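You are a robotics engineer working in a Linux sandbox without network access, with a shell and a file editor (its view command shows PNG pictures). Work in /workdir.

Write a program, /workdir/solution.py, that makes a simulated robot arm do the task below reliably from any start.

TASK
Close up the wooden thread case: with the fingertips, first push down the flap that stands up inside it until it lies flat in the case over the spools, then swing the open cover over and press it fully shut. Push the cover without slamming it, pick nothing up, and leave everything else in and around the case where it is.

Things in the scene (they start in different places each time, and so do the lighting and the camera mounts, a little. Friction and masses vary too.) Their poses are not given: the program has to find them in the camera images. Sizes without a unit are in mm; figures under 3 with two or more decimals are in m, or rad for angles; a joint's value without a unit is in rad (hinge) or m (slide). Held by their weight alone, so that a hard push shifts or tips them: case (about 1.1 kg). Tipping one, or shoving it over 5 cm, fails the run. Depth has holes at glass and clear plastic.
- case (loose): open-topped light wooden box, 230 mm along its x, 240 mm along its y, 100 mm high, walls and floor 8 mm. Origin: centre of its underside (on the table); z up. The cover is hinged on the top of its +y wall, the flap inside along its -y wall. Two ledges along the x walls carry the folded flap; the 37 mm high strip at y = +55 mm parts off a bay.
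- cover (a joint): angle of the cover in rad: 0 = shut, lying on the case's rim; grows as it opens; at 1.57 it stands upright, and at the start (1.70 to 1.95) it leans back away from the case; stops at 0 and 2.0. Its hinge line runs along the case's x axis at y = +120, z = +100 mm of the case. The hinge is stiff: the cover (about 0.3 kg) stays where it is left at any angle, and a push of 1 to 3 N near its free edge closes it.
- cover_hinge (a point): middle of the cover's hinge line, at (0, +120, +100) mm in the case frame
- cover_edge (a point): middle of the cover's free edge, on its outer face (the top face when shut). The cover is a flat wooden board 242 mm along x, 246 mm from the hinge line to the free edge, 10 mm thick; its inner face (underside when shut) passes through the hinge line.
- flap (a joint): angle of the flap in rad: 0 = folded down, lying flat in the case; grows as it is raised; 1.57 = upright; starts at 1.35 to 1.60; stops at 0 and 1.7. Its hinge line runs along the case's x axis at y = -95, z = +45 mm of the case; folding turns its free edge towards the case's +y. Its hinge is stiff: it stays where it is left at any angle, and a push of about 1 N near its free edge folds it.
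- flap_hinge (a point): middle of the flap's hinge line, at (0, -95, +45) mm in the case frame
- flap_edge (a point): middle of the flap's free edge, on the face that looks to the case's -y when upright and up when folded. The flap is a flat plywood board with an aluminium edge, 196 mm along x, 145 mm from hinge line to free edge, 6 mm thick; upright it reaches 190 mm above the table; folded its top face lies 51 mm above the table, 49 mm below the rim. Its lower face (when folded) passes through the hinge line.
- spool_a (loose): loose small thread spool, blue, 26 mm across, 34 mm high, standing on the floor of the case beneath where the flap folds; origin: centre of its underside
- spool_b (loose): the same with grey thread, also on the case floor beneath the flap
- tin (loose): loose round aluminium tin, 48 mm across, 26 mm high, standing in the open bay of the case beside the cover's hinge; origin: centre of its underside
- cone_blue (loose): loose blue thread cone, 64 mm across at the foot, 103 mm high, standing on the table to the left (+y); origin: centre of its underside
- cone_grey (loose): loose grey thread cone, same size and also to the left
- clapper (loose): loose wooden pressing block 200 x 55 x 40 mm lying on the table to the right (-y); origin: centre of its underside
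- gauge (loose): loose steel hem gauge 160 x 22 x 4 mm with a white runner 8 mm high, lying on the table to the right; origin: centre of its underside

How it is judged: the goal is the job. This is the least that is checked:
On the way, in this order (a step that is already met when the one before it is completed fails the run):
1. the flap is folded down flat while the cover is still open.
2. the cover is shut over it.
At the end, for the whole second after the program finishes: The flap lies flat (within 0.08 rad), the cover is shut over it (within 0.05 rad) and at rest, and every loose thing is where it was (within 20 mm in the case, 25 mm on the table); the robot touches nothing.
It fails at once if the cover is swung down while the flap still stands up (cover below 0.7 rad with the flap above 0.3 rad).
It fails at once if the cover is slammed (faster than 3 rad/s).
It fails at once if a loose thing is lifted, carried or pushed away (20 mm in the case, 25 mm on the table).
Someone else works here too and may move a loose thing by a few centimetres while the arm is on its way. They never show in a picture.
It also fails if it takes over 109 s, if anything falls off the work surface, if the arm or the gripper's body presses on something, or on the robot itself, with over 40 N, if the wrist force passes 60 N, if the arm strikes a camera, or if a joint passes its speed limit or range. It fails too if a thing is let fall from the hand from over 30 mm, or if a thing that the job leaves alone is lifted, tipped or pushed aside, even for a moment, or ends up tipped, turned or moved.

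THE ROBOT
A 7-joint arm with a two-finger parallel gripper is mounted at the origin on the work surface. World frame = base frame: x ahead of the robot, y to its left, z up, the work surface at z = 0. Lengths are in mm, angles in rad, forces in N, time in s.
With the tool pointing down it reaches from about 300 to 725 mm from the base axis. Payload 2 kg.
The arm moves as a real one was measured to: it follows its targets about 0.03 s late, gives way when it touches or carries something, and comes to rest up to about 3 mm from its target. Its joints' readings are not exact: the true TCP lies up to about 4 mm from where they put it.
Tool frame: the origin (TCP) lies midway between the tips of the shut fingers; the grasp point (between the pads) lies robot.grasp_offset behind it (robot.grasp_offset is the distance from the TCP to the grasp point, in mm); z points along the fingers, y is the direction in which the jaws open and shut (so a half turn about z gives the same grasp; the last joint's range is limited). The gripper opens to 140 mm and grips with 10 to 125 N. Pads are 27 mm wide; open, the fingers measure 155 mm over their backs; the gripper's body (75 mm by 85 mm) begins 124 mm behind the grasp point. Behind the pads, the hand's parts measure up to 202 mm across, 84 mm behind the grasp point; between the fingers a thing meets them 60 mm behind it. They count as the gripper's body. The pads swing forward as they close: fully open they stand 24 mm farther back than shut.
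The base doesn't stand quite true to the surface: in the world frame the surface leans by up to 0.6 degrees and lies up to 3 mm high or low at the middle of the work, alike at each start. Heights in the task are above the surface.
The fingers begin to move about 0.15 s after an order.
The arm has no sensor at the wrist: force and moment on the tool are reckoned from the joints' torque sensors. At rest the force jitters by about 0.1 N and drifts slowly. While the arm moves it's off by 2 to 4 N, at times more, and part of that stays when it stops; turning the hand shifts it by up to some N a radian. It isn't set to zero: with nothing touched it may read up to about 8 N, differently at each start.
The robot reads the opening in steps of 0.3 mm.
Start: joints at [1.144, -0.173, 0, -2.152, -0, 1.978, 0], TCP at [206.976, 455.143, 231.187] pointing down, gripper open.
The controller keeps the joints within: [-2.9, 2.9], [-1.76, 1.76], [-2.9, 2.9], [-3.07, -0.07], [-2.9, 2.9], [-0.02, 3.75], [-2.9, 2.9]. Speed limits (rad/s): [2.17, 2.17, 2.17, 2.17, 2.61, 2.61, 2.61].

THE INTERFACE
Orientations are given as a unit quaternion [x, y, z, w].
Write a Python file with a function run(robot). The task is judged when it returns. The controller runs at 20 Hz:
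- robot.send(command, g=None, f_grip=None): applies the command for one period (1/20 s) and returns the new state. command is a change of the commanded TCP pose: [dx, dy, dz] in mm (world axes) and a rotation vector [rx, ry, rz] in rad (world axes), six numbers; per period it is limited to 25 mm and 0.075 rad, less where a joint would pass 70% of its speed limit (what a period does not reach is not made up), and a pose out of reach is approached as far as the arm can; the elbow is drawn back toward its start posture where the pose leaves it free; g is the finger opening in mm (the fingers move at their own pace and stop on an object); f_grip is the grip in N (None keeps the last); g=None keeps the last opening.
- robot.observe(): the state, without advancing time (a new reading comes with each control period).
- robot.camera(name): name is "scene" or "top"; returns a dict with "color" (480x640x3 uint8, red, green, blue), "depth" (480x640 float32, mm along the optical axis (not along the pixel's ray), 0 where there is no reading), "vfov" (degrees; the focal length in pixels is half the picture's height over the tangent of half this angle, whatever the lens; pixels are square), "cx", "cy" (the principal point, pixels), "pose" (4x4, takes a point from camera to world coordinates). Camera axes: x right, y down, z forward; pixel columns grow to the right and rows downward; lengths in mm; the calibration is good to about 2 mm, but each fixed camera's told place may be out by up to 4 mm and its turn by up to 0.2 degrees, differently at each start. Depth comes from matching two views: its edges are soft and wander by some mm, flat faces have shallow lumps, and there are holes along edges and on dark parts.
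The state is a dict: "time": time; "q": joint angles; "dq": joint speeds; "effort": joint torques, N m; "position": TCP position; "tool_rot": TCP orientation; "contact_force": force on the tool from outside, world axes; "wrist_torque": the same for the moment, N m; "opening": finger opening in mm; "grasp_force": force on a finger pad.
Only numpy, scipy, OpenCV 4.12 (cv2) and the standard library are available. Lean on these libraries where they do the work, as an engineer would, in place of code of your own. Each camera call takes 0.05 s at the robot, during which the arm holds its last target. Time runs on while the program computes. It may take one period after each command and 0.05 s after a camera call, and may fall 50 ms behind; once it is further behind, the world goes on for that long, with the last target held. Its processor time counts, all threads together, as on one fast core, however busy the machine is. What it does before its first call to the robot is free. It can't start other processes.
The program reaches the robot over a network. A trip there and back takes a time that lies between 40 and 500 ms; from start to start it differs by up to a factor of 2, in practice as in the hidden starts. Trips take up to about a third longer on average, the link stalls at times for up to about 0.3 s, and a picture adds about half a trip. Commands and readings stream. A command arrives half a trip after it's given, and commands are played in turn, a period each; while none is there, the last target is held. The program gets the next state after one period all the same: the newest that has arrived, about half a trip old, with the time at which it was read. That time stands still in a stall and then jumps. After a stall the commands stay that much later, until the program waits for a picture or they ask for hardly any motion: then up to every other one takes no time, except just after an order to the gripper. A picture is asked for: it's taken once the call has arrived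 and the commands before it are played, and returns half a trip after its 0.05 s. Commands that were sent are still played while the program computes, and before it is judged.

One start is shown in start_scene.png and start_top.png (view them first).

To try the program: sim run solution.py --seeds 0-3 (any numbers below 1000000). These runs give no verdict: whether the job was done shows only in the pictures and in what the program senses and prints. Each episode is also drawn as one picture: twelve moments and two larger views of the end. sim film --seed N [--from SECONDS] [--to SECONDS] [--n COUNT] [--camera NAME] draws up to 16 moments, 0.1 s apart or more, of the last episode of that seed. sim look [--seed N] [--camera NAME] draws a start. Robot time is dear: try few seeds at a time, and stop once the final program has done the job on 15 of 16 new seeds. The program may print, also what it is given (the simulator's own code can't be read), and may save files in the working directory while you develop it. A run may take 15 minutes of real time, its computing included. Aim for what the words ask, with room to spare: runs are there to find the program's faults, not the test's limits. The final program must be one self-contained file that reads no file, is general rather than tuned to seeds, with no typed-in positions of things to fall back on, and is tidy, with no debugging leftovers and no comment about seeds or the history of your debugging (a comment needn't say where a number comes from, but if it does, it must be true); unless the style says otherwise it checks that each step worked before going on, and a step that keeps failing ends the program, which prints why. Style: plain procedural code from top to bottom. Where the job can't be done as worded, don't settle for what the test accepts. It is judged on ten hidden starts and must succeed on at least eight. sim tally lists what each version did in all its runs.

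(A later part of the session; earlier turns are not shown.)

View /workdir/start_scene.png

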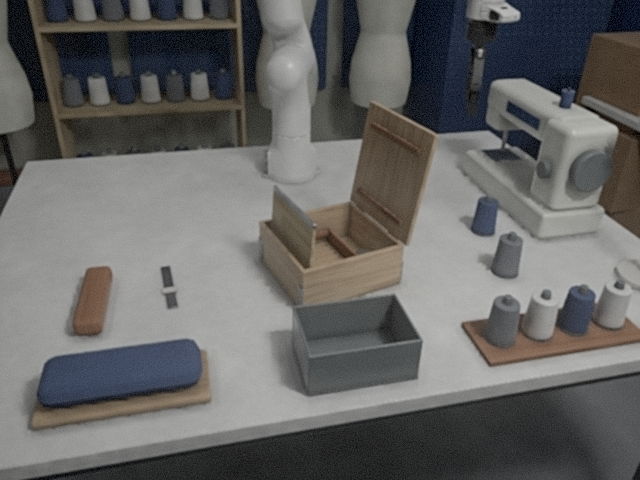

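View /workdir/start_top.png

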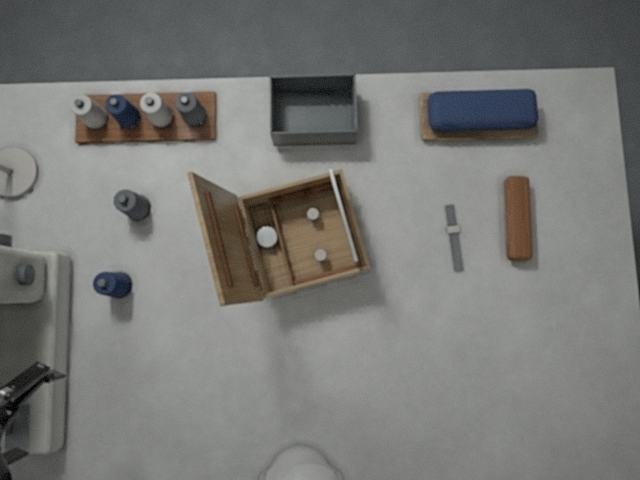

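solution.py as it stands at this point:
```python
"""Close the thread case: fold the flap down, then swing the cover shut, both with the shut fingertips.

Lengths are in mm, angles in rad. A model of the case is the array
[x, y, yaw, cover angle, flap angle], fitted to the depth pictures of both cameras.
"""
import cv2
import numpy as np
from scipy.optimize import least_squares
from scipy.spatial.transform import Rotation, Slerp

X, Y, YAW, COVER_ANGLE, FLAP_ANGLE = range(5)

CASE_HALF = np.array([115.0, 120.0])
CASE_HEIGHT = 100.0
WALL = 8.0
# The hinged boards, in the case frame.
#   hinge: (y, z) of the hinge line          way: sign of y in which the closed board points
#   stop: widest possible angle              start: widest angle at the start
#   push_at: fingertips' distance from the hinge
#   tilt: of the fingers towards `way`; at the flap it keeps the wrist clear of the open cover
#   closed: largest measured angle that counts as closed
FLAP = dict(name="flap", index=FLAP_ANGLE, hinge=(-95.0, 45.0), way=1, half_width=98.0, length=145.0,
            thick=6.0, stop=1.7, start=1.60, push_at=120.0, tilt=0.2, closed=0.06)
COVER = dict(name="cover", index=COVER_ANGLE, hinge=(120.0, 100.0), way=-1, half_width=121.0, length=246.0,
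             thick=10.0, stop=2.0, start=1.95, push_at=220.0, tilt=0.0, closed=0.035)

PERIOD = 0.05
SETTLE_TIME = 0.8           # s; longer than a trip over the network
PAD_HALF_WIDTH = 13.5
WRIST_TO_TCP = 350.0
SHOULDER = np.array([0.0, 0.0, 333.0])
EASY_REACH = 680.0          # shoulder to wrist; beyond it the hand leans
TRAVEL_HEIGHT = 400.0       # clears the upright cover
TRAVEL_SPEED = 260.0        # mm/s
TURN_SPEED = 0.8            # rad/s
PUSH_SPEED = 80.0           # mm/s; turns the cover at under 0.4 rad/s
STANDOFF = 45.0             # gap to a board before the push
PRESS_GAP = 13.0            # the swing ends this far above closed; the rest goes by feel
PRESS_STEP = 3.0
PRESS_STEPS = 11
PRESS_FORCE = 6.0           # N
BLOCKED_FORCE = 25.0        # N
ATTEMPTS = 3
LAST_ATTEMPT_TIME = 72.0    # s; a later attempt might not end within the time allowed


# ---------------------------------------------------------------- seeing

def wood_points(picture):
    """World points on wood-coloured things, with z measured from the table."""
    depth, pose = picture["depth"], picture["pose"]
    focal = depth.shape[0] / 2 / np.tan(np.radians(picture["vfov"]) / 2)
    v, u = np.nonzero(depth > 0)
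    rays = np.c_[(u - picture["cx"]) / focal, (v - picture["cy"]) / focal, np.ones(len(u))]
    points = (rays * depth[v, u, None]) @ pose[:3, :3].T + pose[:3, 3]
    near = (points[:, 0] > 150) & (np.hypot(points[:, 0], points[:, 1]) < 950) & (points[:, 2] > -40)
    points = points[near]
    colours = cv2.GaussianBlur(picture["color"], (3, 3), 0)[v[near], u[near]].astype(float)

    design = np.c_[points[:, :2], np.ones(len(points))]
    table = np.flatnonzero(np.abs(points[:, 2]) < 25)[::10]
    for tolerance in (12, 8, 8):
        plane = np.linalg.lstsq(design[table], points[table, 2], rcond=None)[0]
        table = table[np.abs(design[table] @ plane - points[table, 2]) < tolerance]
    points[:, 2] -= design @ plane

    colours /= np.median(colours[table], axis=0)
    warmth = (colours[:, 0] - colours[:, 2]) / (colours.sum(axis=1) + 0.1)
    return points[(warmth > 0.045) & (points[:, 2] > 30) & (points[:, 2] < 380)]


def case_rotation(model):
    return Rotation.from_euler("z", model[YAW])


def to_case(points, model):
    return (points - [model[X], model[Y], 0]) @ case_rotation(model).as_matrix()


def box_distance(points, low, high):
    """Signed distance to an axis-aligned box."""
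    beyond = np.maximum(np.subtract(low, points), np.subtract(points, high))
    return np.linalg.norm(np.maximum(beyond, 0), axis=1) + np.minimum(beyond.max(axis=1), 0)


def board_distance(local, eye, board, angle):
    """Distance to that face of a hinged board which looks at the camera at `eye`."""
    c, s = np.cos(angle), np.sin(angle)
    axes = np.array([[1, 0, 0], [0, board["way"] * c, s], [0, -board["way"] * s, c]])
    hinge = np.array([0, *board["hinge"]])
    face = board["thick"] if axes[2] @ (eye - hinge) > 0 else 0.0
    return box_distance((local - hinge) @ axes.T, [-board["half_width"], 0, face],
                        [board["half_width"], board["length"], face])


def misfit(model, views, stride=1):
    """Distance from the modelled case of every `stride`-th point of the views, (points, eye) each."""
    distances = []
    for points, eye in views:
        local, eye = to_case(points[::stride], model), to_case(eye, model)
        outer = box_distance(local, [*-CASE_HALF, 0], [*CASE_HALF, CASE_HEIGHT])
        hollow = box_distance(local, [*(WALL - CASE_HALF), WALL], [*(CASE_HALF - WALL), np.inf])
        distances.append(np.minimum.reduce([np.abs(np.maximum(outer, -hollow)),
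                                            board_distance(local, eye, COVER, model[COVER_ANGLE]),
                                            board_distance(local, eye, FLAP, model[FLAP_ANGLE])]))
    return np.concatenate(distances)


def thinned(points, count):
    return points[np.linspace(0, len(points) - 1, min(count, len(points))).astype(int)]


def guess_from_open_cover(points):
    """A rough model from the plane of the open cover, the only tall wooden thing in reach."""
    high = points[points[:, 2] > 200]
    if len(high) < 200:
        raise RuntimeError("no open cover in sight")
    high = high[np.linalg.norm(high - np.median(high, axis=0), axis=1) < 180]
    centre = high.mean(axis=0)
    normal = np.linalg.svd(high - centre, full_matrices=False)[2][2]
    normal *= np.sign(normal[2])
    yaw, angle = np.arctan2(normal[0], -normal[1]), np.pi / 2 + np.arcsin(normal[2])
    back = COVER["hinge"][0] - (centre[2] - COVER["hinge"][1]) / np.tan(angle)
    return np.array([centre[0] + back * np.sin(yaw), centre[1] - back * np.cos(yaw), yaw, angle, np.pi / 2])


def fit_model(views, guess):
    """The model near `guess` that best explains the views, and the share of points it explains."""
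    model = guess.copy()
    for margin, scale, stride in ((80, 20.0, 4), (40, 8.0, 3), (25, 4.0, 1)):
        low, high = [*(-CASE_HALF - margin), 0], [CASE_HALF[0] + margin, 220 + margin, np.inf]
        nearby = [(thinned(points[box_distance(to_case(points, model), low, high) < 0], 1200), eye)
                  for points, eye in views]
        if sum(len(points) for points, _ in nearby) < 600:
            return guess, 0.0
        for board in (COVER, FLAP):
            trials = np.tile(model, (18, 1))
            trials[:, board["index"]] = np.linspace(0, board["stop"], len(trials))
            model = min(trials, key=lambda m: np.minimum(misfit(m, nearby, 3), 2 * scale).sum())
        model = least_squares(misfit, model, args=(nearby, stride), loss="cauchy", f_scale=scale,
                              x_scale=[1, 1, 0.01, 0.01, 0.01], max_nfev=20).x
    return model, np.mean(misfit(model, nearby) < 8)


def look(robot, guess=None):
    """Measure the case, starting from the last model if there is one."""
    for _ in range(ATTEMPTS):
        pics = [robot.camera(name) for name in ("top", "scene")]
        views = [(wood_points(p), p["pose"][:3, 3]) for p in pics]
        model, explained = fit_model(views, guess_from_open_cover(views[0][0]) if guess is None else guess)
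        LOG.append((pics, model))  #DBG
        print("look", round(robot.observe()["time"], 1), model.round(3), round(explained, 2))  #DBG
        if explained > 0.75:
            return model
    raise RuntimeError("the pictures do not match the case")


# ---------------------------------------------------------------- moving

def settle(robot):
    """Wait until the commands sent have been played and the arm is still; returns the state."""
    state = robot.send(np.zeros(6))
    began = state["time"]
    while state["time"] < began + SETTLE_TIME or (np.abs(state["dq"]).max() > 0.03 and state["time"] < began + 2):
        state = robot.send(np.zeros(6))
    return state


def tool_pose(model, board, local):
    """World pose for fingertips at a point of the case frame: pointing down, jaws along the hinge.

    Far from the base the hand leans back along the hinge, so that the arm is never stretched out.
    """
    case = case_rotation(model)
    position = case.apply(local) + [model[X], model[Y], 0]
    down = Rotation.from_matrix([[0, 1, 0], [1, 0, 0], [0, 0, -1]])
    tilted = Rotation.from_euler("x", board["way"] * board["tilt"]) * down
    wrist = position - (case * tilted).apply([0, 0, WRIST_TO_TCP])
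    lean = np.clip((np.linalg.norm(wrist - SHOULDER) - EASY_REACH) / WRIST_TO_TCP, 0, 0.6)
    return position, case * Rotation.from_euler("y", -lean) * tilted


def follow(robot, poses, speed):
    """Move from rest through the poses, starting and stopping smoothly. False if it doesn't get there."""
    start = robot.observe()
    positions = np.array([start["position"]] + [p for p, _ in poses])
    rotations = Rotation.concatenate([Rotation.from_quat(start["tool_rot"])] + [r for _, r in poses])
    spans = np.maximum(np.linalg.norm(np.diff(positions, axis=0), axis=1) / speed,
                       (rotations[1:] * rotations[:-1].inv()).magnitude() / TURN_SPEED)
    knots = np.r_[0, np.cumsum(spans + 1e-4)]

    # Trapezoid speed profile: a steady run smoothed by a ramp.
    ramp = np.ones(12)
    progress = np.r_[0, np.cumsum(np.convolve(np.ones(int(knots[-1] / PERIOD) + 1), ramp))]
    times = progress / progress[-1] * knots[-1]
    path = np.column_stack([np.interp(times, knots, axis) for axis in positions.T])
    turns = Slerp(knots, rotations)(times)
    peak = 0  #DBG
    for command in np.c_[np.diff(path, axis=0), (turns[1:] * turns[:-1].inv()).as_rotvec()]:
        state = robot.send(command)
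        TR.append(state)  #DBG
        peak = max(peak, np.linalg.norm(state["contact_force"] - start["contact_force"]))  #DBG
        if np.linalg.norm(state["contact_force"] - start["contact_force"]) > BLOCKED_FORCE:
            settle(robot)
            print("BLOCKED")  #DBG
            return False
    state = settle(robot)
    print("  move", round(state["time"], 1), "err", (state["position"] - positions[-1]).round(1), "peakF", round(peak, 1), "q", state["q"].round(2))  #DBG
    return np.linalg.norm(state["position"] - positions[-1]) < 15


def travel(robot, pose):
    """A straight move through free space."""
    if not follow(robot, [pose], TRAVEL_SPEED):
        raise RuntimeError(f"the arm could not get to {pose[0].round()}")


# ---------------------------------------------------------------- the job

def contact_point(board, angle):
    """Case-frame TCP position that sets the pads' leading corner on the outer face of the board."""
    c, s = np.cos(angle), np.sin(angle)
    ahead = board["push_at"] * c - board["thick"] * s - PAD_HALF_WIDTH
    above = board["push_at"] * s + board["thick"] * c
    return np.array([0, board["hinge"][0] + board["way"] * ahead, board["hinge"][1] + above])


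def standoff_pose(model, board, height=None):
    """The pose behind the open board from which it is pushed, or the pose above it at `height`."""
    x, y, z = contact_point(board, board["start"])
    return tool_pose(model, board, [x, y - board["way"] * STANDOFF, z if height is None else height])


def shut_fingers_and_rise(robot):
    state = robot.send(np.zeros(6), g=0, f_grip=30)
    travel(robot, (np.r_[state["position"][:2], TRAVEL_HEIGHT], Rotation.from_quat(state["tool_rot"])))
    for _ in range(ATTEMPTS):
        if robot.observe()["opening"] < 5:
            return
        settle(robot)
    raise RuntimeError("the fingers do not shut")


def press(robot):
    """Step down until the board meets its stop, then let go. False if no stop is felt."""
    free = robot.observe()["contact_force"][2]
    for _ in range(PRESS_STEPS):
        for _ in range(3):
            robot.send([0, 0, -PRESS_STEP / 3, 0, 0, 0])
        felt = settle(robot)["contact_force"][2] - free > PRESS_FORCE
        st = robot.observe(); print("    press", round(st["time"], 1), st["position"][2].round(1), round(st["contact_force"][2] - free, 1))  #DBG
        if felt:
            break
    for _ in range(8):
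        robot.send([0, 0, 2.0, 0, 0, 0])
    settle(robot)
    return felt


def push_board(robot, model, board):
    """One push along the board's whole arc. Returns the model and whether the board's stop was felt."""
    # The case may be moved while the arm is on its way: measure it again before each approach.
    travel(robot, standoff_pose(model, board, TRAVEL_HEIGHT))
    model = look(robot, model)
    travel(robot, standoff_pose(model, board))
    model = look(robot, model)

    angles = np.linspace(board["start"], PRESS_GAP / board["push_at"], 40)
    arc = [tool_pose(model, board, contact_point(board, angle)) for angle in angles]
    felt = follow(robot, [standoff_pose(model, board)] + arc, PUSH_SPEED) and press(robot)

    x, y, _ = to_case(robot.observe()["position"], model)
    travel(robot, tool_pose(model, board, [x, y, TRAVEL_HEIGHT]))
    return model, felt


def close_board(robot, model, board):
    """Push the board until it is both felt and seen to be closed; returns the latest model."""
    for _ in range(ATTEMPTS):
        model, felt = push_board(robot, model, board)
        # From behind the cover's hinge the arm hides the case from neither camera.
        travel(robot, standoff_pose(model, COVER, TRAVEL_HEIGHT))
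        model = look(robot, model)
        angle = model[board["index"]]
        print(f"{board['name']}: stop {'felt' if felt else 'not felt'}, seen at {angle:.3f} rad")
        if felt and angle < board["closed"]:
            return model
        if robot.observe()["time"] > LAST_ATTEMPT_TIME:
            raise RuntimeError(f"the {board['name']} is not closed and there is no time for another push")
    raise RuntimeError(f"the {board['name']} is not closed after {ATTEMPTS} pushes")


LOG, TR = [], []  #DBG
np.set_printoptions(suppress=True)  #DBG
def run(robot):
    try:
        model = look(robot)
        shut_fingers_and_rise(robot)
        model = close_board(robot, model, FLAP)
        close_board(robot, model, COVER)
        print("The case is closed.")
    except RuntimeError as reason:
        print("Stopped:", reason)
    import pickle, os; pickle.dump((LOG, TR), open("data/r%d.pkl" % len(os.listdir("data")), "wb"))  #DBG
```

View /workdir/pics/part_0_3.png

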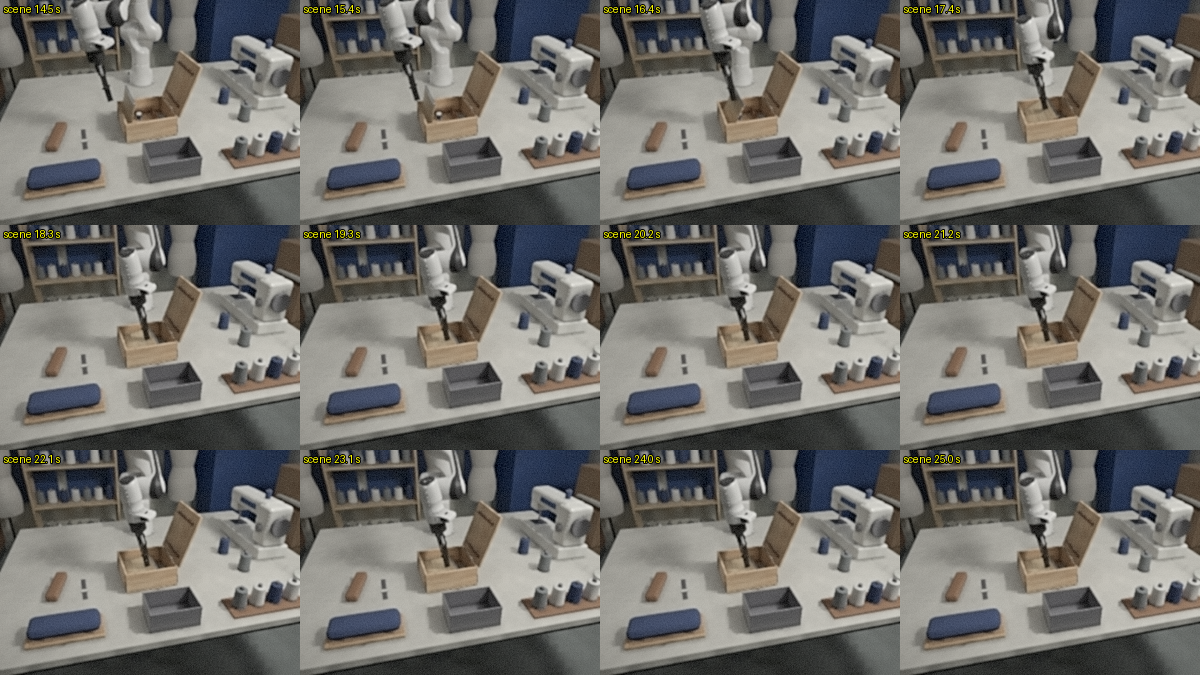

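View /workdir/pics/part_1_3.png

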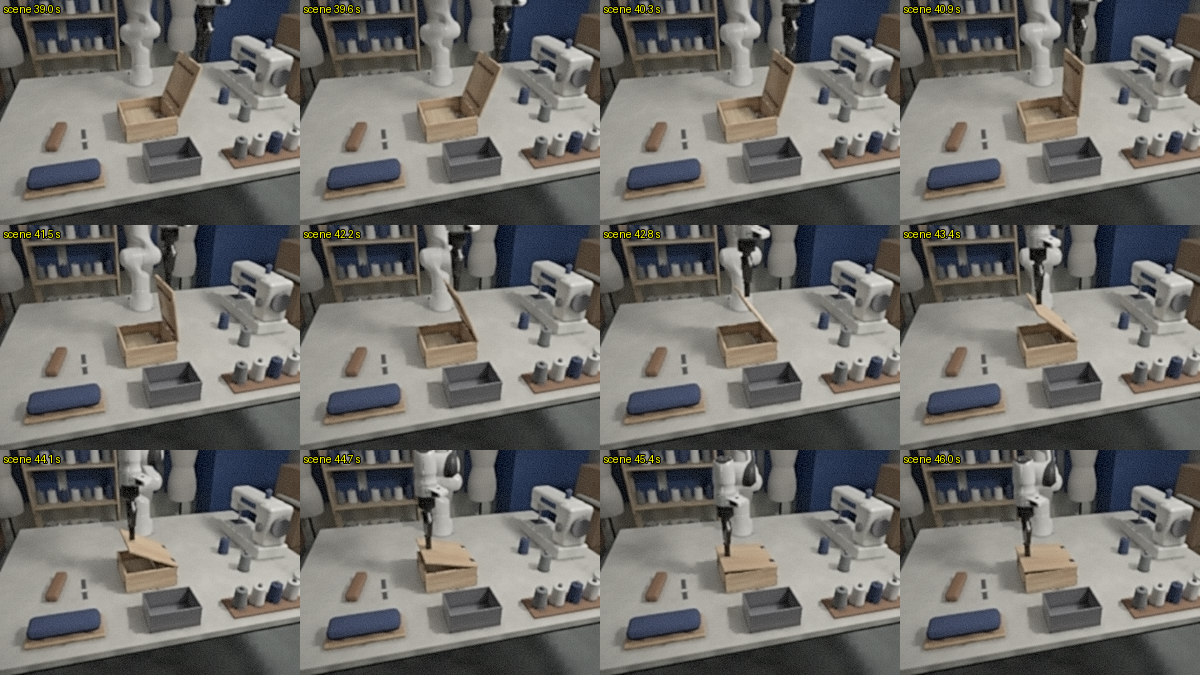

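```bash
cd /workdir; cat > d.py <<'E'
import pickle,sys,numpy as np,cv2
from solution import *
rows=[]
for fn in sys.argv[1:]:
    L,TR=pickle.load(open(fn,'rb'));m=L[0][1]
    p=L[0][0][1];f=240/np.tan(np.radians(p['vfov'])/2)
    c=(np.array([m[0],m[1],50])-p['pose'][:3,3])@p['pose'][:3,:3];u,v=int(c[0]/c[2]*f+320),int(c[1]/c[2]*f+240)
    a,b=[cv2.resize(L[i][0][1]['color'][v-50:v+70,u-90:u+90,::-1],None,fx=3.5,fy=3.5,interpolation=cv2.INTER_CUBIC) for i in(0,-1)]
    rows.append(np.hstack([a,b,np.clip(128+2*(a.astype(int)-b),0,255).astype('u1')]))
cv2.imwrite('a.png',np.vstack(rows))
E
python3 d.py data/r6.pkl data/r7.pkl data/r8.pkl
```

View /workdir/a.png

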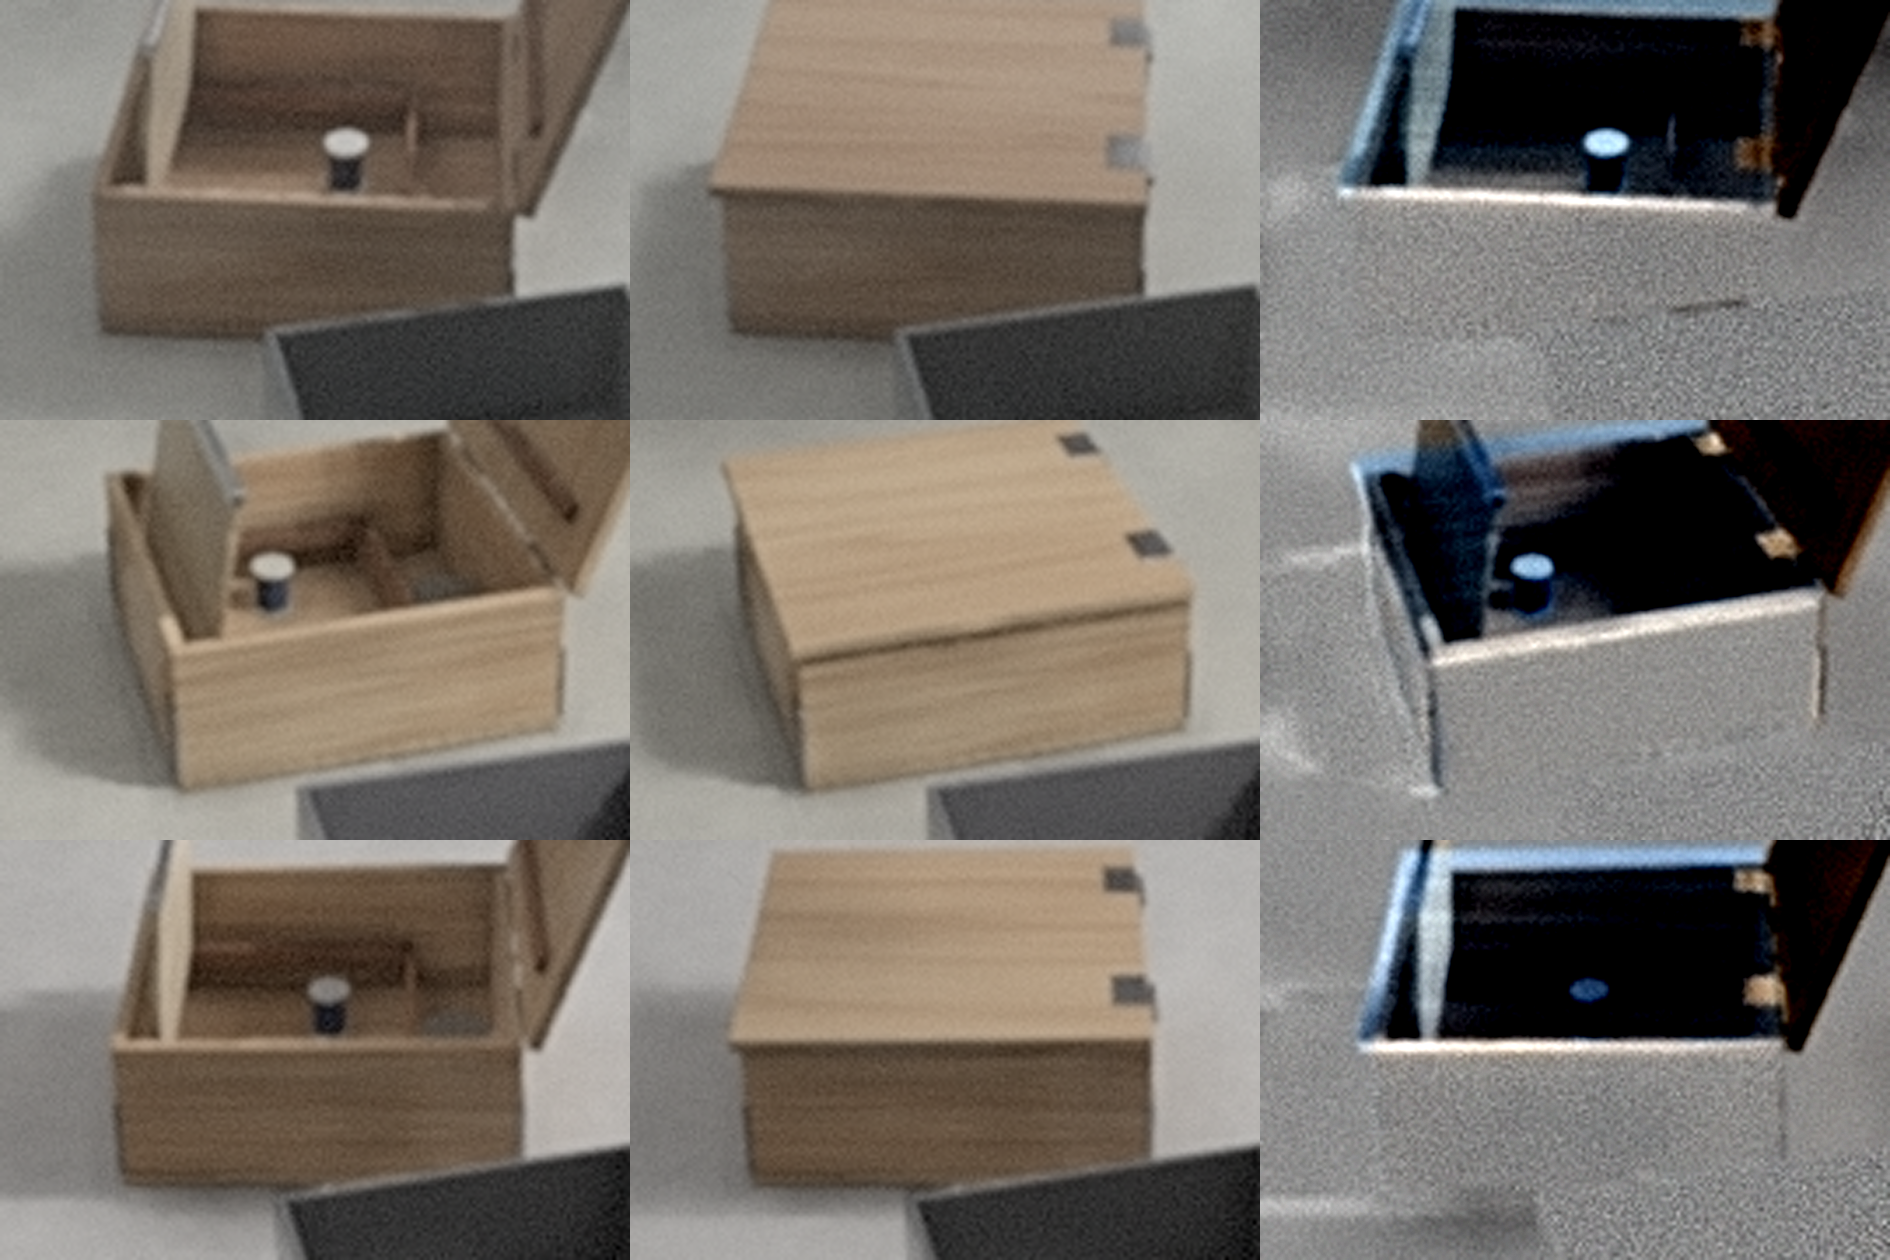

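```bash
cd /workdir; python3 - <<'E'
s=open('solution.py').read()
s=s.replace('''#   push_at: fingertips' distance from the hinge
''','''#   push_at: fingertips' distance from the hinge while the board stands up
#   drift: how far they slide towards the hinge on the way down, so that their friction holds the case down
''')
s=s.replace("push_at=120.0, tilt","push_at=122.0, drift=8.0, tilt").replace("push_at=220.0, tilt","push_at=224.0, drift=22.0, tilt")
s=s.replace('''    ahead = board["push_at"] * c - board["thick"] * s - PAD_HALF_WIDTH
    above = board["push_at"] * s + board["thick"] * c
''','''    radius = board["push_at"] - board["drift"] * np.interp(angle, [0.6, 1.75], [1, 0])
    ahead = radius * c - board["thick"] * s - PAD_HALF_WIDTH
    above = radius * s + board["thick"] * c
''')
a=s.index('    free = robot.observe()');b=s.index('    for _ in range(8):')
s=s[:a]+'''    state = robot.observe()
    free = state["contact_force"][2]
    for _ in range(PRESS_STEPS):
        height = state["position"][2]
        for _ in range(3):
            robot.send([0, 0, -PRESS_STEP / 3, 0, 0, 0])
        state = settle(robot)
        force = state["contact_force"][2] - free
        felt = force > PRESS_FORCE and height - state["position"][2] < PRESS_STEP / 3
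        print("    press", round(state["time"], 1), state["position"][2].round(1), round(force, 1))  #DBG
        if felt or force > 3 * PRESS_FORCE:
            break
'''+s[b:]
s=s.replace("PRESS_FORCE = 6.0 ","PRESS_FORCE = 5.0 ")
s=s.replace('''open("data/r%d.pkl" % len(os.listdir("data")), "wb")''','''open("data/s_%d_%d.pkl" % (LOG[0][1][0], LOG[0][1][1]), "wb")''')
open('solution.py','w').write(s)
E
cat > slide.py <<'E'
import pickle,sys,numpy as np,cv2
from solution import *
for fn in sys.argv[1:]:
    L,TR=pickle.load(open(fn,'rb'));m=L[2][1]
    p=L[0][0][1];f=240/np.tan(np.radians(p['vfov'])/2)
    def px(l):
        w=case_rotation(m).apply(l)+[m[0],m[1],0];c=(w-p['pose'][:3,3])@p['pose'][:3,:3];return np.int32(np.c_[c[:,0]/c[:,2]*f+p['cx'],c[:,1]/c[:,2]*f+p['cy']])
    def g(i):
        c=cv2.GaussianBlur(L[i][0][1]['color'].astype('f4'),(0,0),1.2);return (c[...,0]-c[...,2])/c.sum(-1)
    out=[]
    for y0,y1 in((-150,-90),(90,150)):
        mask=np.zeros((480,640),'u1');cv2.fillPoly(mask,[px([[115,y0,35],[115,y1,35],[115,y1,72],[115,y0,72]])],1)
        a=g(0);o=[]
        for i in (len(L)-2,len(L)-1):
            b=g(i);ss=np.arange(-20,20,.1)
            e=[np.var((cv2.warpAffine(b,np.float32([[1,0,-s],[0,1,0]]),(640,480))-a)[mask>0]) for s in ss];o.append(round(ss[np.argmin(e)]*1150/f,1))
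        out.append(o)
    print(fn,m[:4].round(2),'slide mm (after flap, after cover) at two corners',np.array(out).tolist())
E
sim run solution.py --seeds 3-5 | grep -v move; python3 slide.py data/r*.pkl data/s_*.pkl
```

```text
seed 3: ran (61.28 s, 1.27 s of it while the program computed)
  peaks (forces smoothed over 0.04 s; joint_speed as a share of its limit): {'wrist_N': 7.92, 'joint_speed': 0.47}
  printed:
    look 0.9 [526.737 -86.235   0.058   1.935   1.352] 0.94
    look 9.8 [526.152 -85.12    0.051   1.931   1.362] 0.93
    look 14.3 [526.445 -86.14    0.06    1.936   1.34 ] 0.93
        press 19.6 60.9 0.1
        press 20.6 58.0 -0.8
        press 21.6 55.0 0.2
        press 22.6 52.0 0.3
        press 23.6 50.2 3.3
        press 24.6 50.0 7.4
    look 33.3 [526.055 -85.673   0.061   1.932  -0.013] 0.95
    flap: stop felt, seen at -0.013 rad
    look 35.8 [528.971 -85.581   0.056   1.933  -0.005] 0.94
    look 38.7 [526.29  -85.903   0.052   1.936  -0.008] 0.94
        press 46.8 118.9 0.8
        press 47.9 116.1 0.9
        press 48.9 113.0 2.6
        press 49.9 110.1 3.9
        press 50.9 107.1 1.7
        press 51.9 106.4 6.3
    look 59.8 [526.283 -87.834   0.052  -0.006   0.594] 0.99
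    cover: stop felt, seen at -0.006 rad
    The case is closed.
seed 4: ran (63.05 s, 1.13 s of it while the program computed)
  peaks (forces smoothed over 0.04 s; joint_speed as a share of its limit): {'wrist_N': 8.01, 'joint_speed': 0.35}
  printed:
    look 0.9 [584.475 -39.914  -0.253   1.839   1.423] 0.94
    look 9.7 [582.651 -38.661  -0.252   1.839  -0.135] 0.95
    look 14.6 [583.16  -39.597  -0.248   1.84    0.258] 0.93
        press 19.9 60.8 0.4
        press 20.9 57.9 1.0
        press 21.9 54.9 2.3
        press 23.0 51.9 0.2
        press 24.0 50.4 3.6
        press 25.0 50.2 7.1
    look 33.8 [583.521 -39.451  -0.244   1.841  -0.011] 0.93
    flap: stop felt, seen at -0.011 rad
    look 36.7 [583.5   -39.419  -0.242   1.838  -0.009] 0.94
    look 39.7 [583.045 -40.009  -0.25    1.842  -0.011] 0.95
        press 47.8 118.7 0.8
        press 48.8 115.9 0.6
        press 49.8 112.8 1.8
        press 50.8 109.8 -2.4
        press 51.8 106.9 0.3
        press 52.8 106.7 5.3
    look 61.6 [583.822 -43.51   -0.243  -0.002   0.509] 0.99
    cover: stop felt, seen at -0.002 rad
    The case is closed.
seed 5: ran (64.77 s, 1.25 s of it while the program computed)
  peaks (forces smoothed over 0.04 s; joint_speed as a share of its limit): {'wrist_N': 10.41, 'joint_speed': 0.34}
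  printed:
    look 1.0 [578.145   7.161  -0.131   1.801   1.382] 0.92
    look 9.8 [578.246   6.465  -0.127   1.807   1.409] 0.91
    look 14.8 [578.44    5.606  -0.124   1.809   1.379] 0.91
        press 20.1 60.7 -0.3
        press 21.1 57.8 0.6
        press 22.1 54.8 -1.0
        press 23.2 51.8 -1.2
        press 24.2 50.6 3.8
        press 25.2 50.4 7.2
    look 34.2 [578.02    5.763  -0.128   1.808  -0.013] 0.94
    flap: stop felt, seen at -0.013 rad
    look 37.1 [578.175   5.285  -0.13    1.813  -0.022] 0.93
    look 40.3 [578.434   5.131  -0.136   1.812  -0.007] 0.94
        press 48.4 119.4 -0.5
        press 49.4 116.5 -1.6
        press 50.4 113.4 0.6
        press 51.4 110.5 -1.4
        press 52.4 107.5 -0.7
        press 53.4 106.9 4.8
        press 54.4 106.8 10.4
    look 63.3 [582.722   5.429  -0.146  -0.005   1.677] 0.99
    cover: stop felt, seen at -0.005 rad
    The case is closed.
seed 3 drawn, picture: /workdir/pics/film_12_3.png
seed 4 drawn, picture: /workdir/pics/film_12_4.png
seed 5 drawn, picture: /workdir/pics/film_12_5.png
3 run
data/r6.pkl [565.83 -76.9   -0.29   1.88] slide mm (after flap, after cover) at two corners [[0.0, 0.0], [0.0, 0.0]]
data/r7.pkl [526.32 -86.11   0.06   1.94] slide mm (after flap, after cover) at two corners [[0.0, -2.2], [0.0, -1.6]]
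data/r8.pkl [541.85 -74.14  -0.25   1.91] slide mm (after flap, after cover) at two corners [[-0.2, -0.6], [0.0, -0.6]]
data/s_526_-86.pkl [526.45 -86.14   0.06   1.94] slide mm (after flap, after cover) at two corners [[0.0, -1.4], [0.0, -1.4]]
data/s_578_7.pkl [578.44   5.61  -0.12   1.81] slide mm (after flap, after cover) at two corners [[0.6, 0.6], [0.0, 0.2]]
data/s_584_-39.pkl [583.16 -39.6   -0.25   1.84] slide mm (after flap, after cover) at two corners [[-0.2, -0.2], [-0.6, -1.0]]
```

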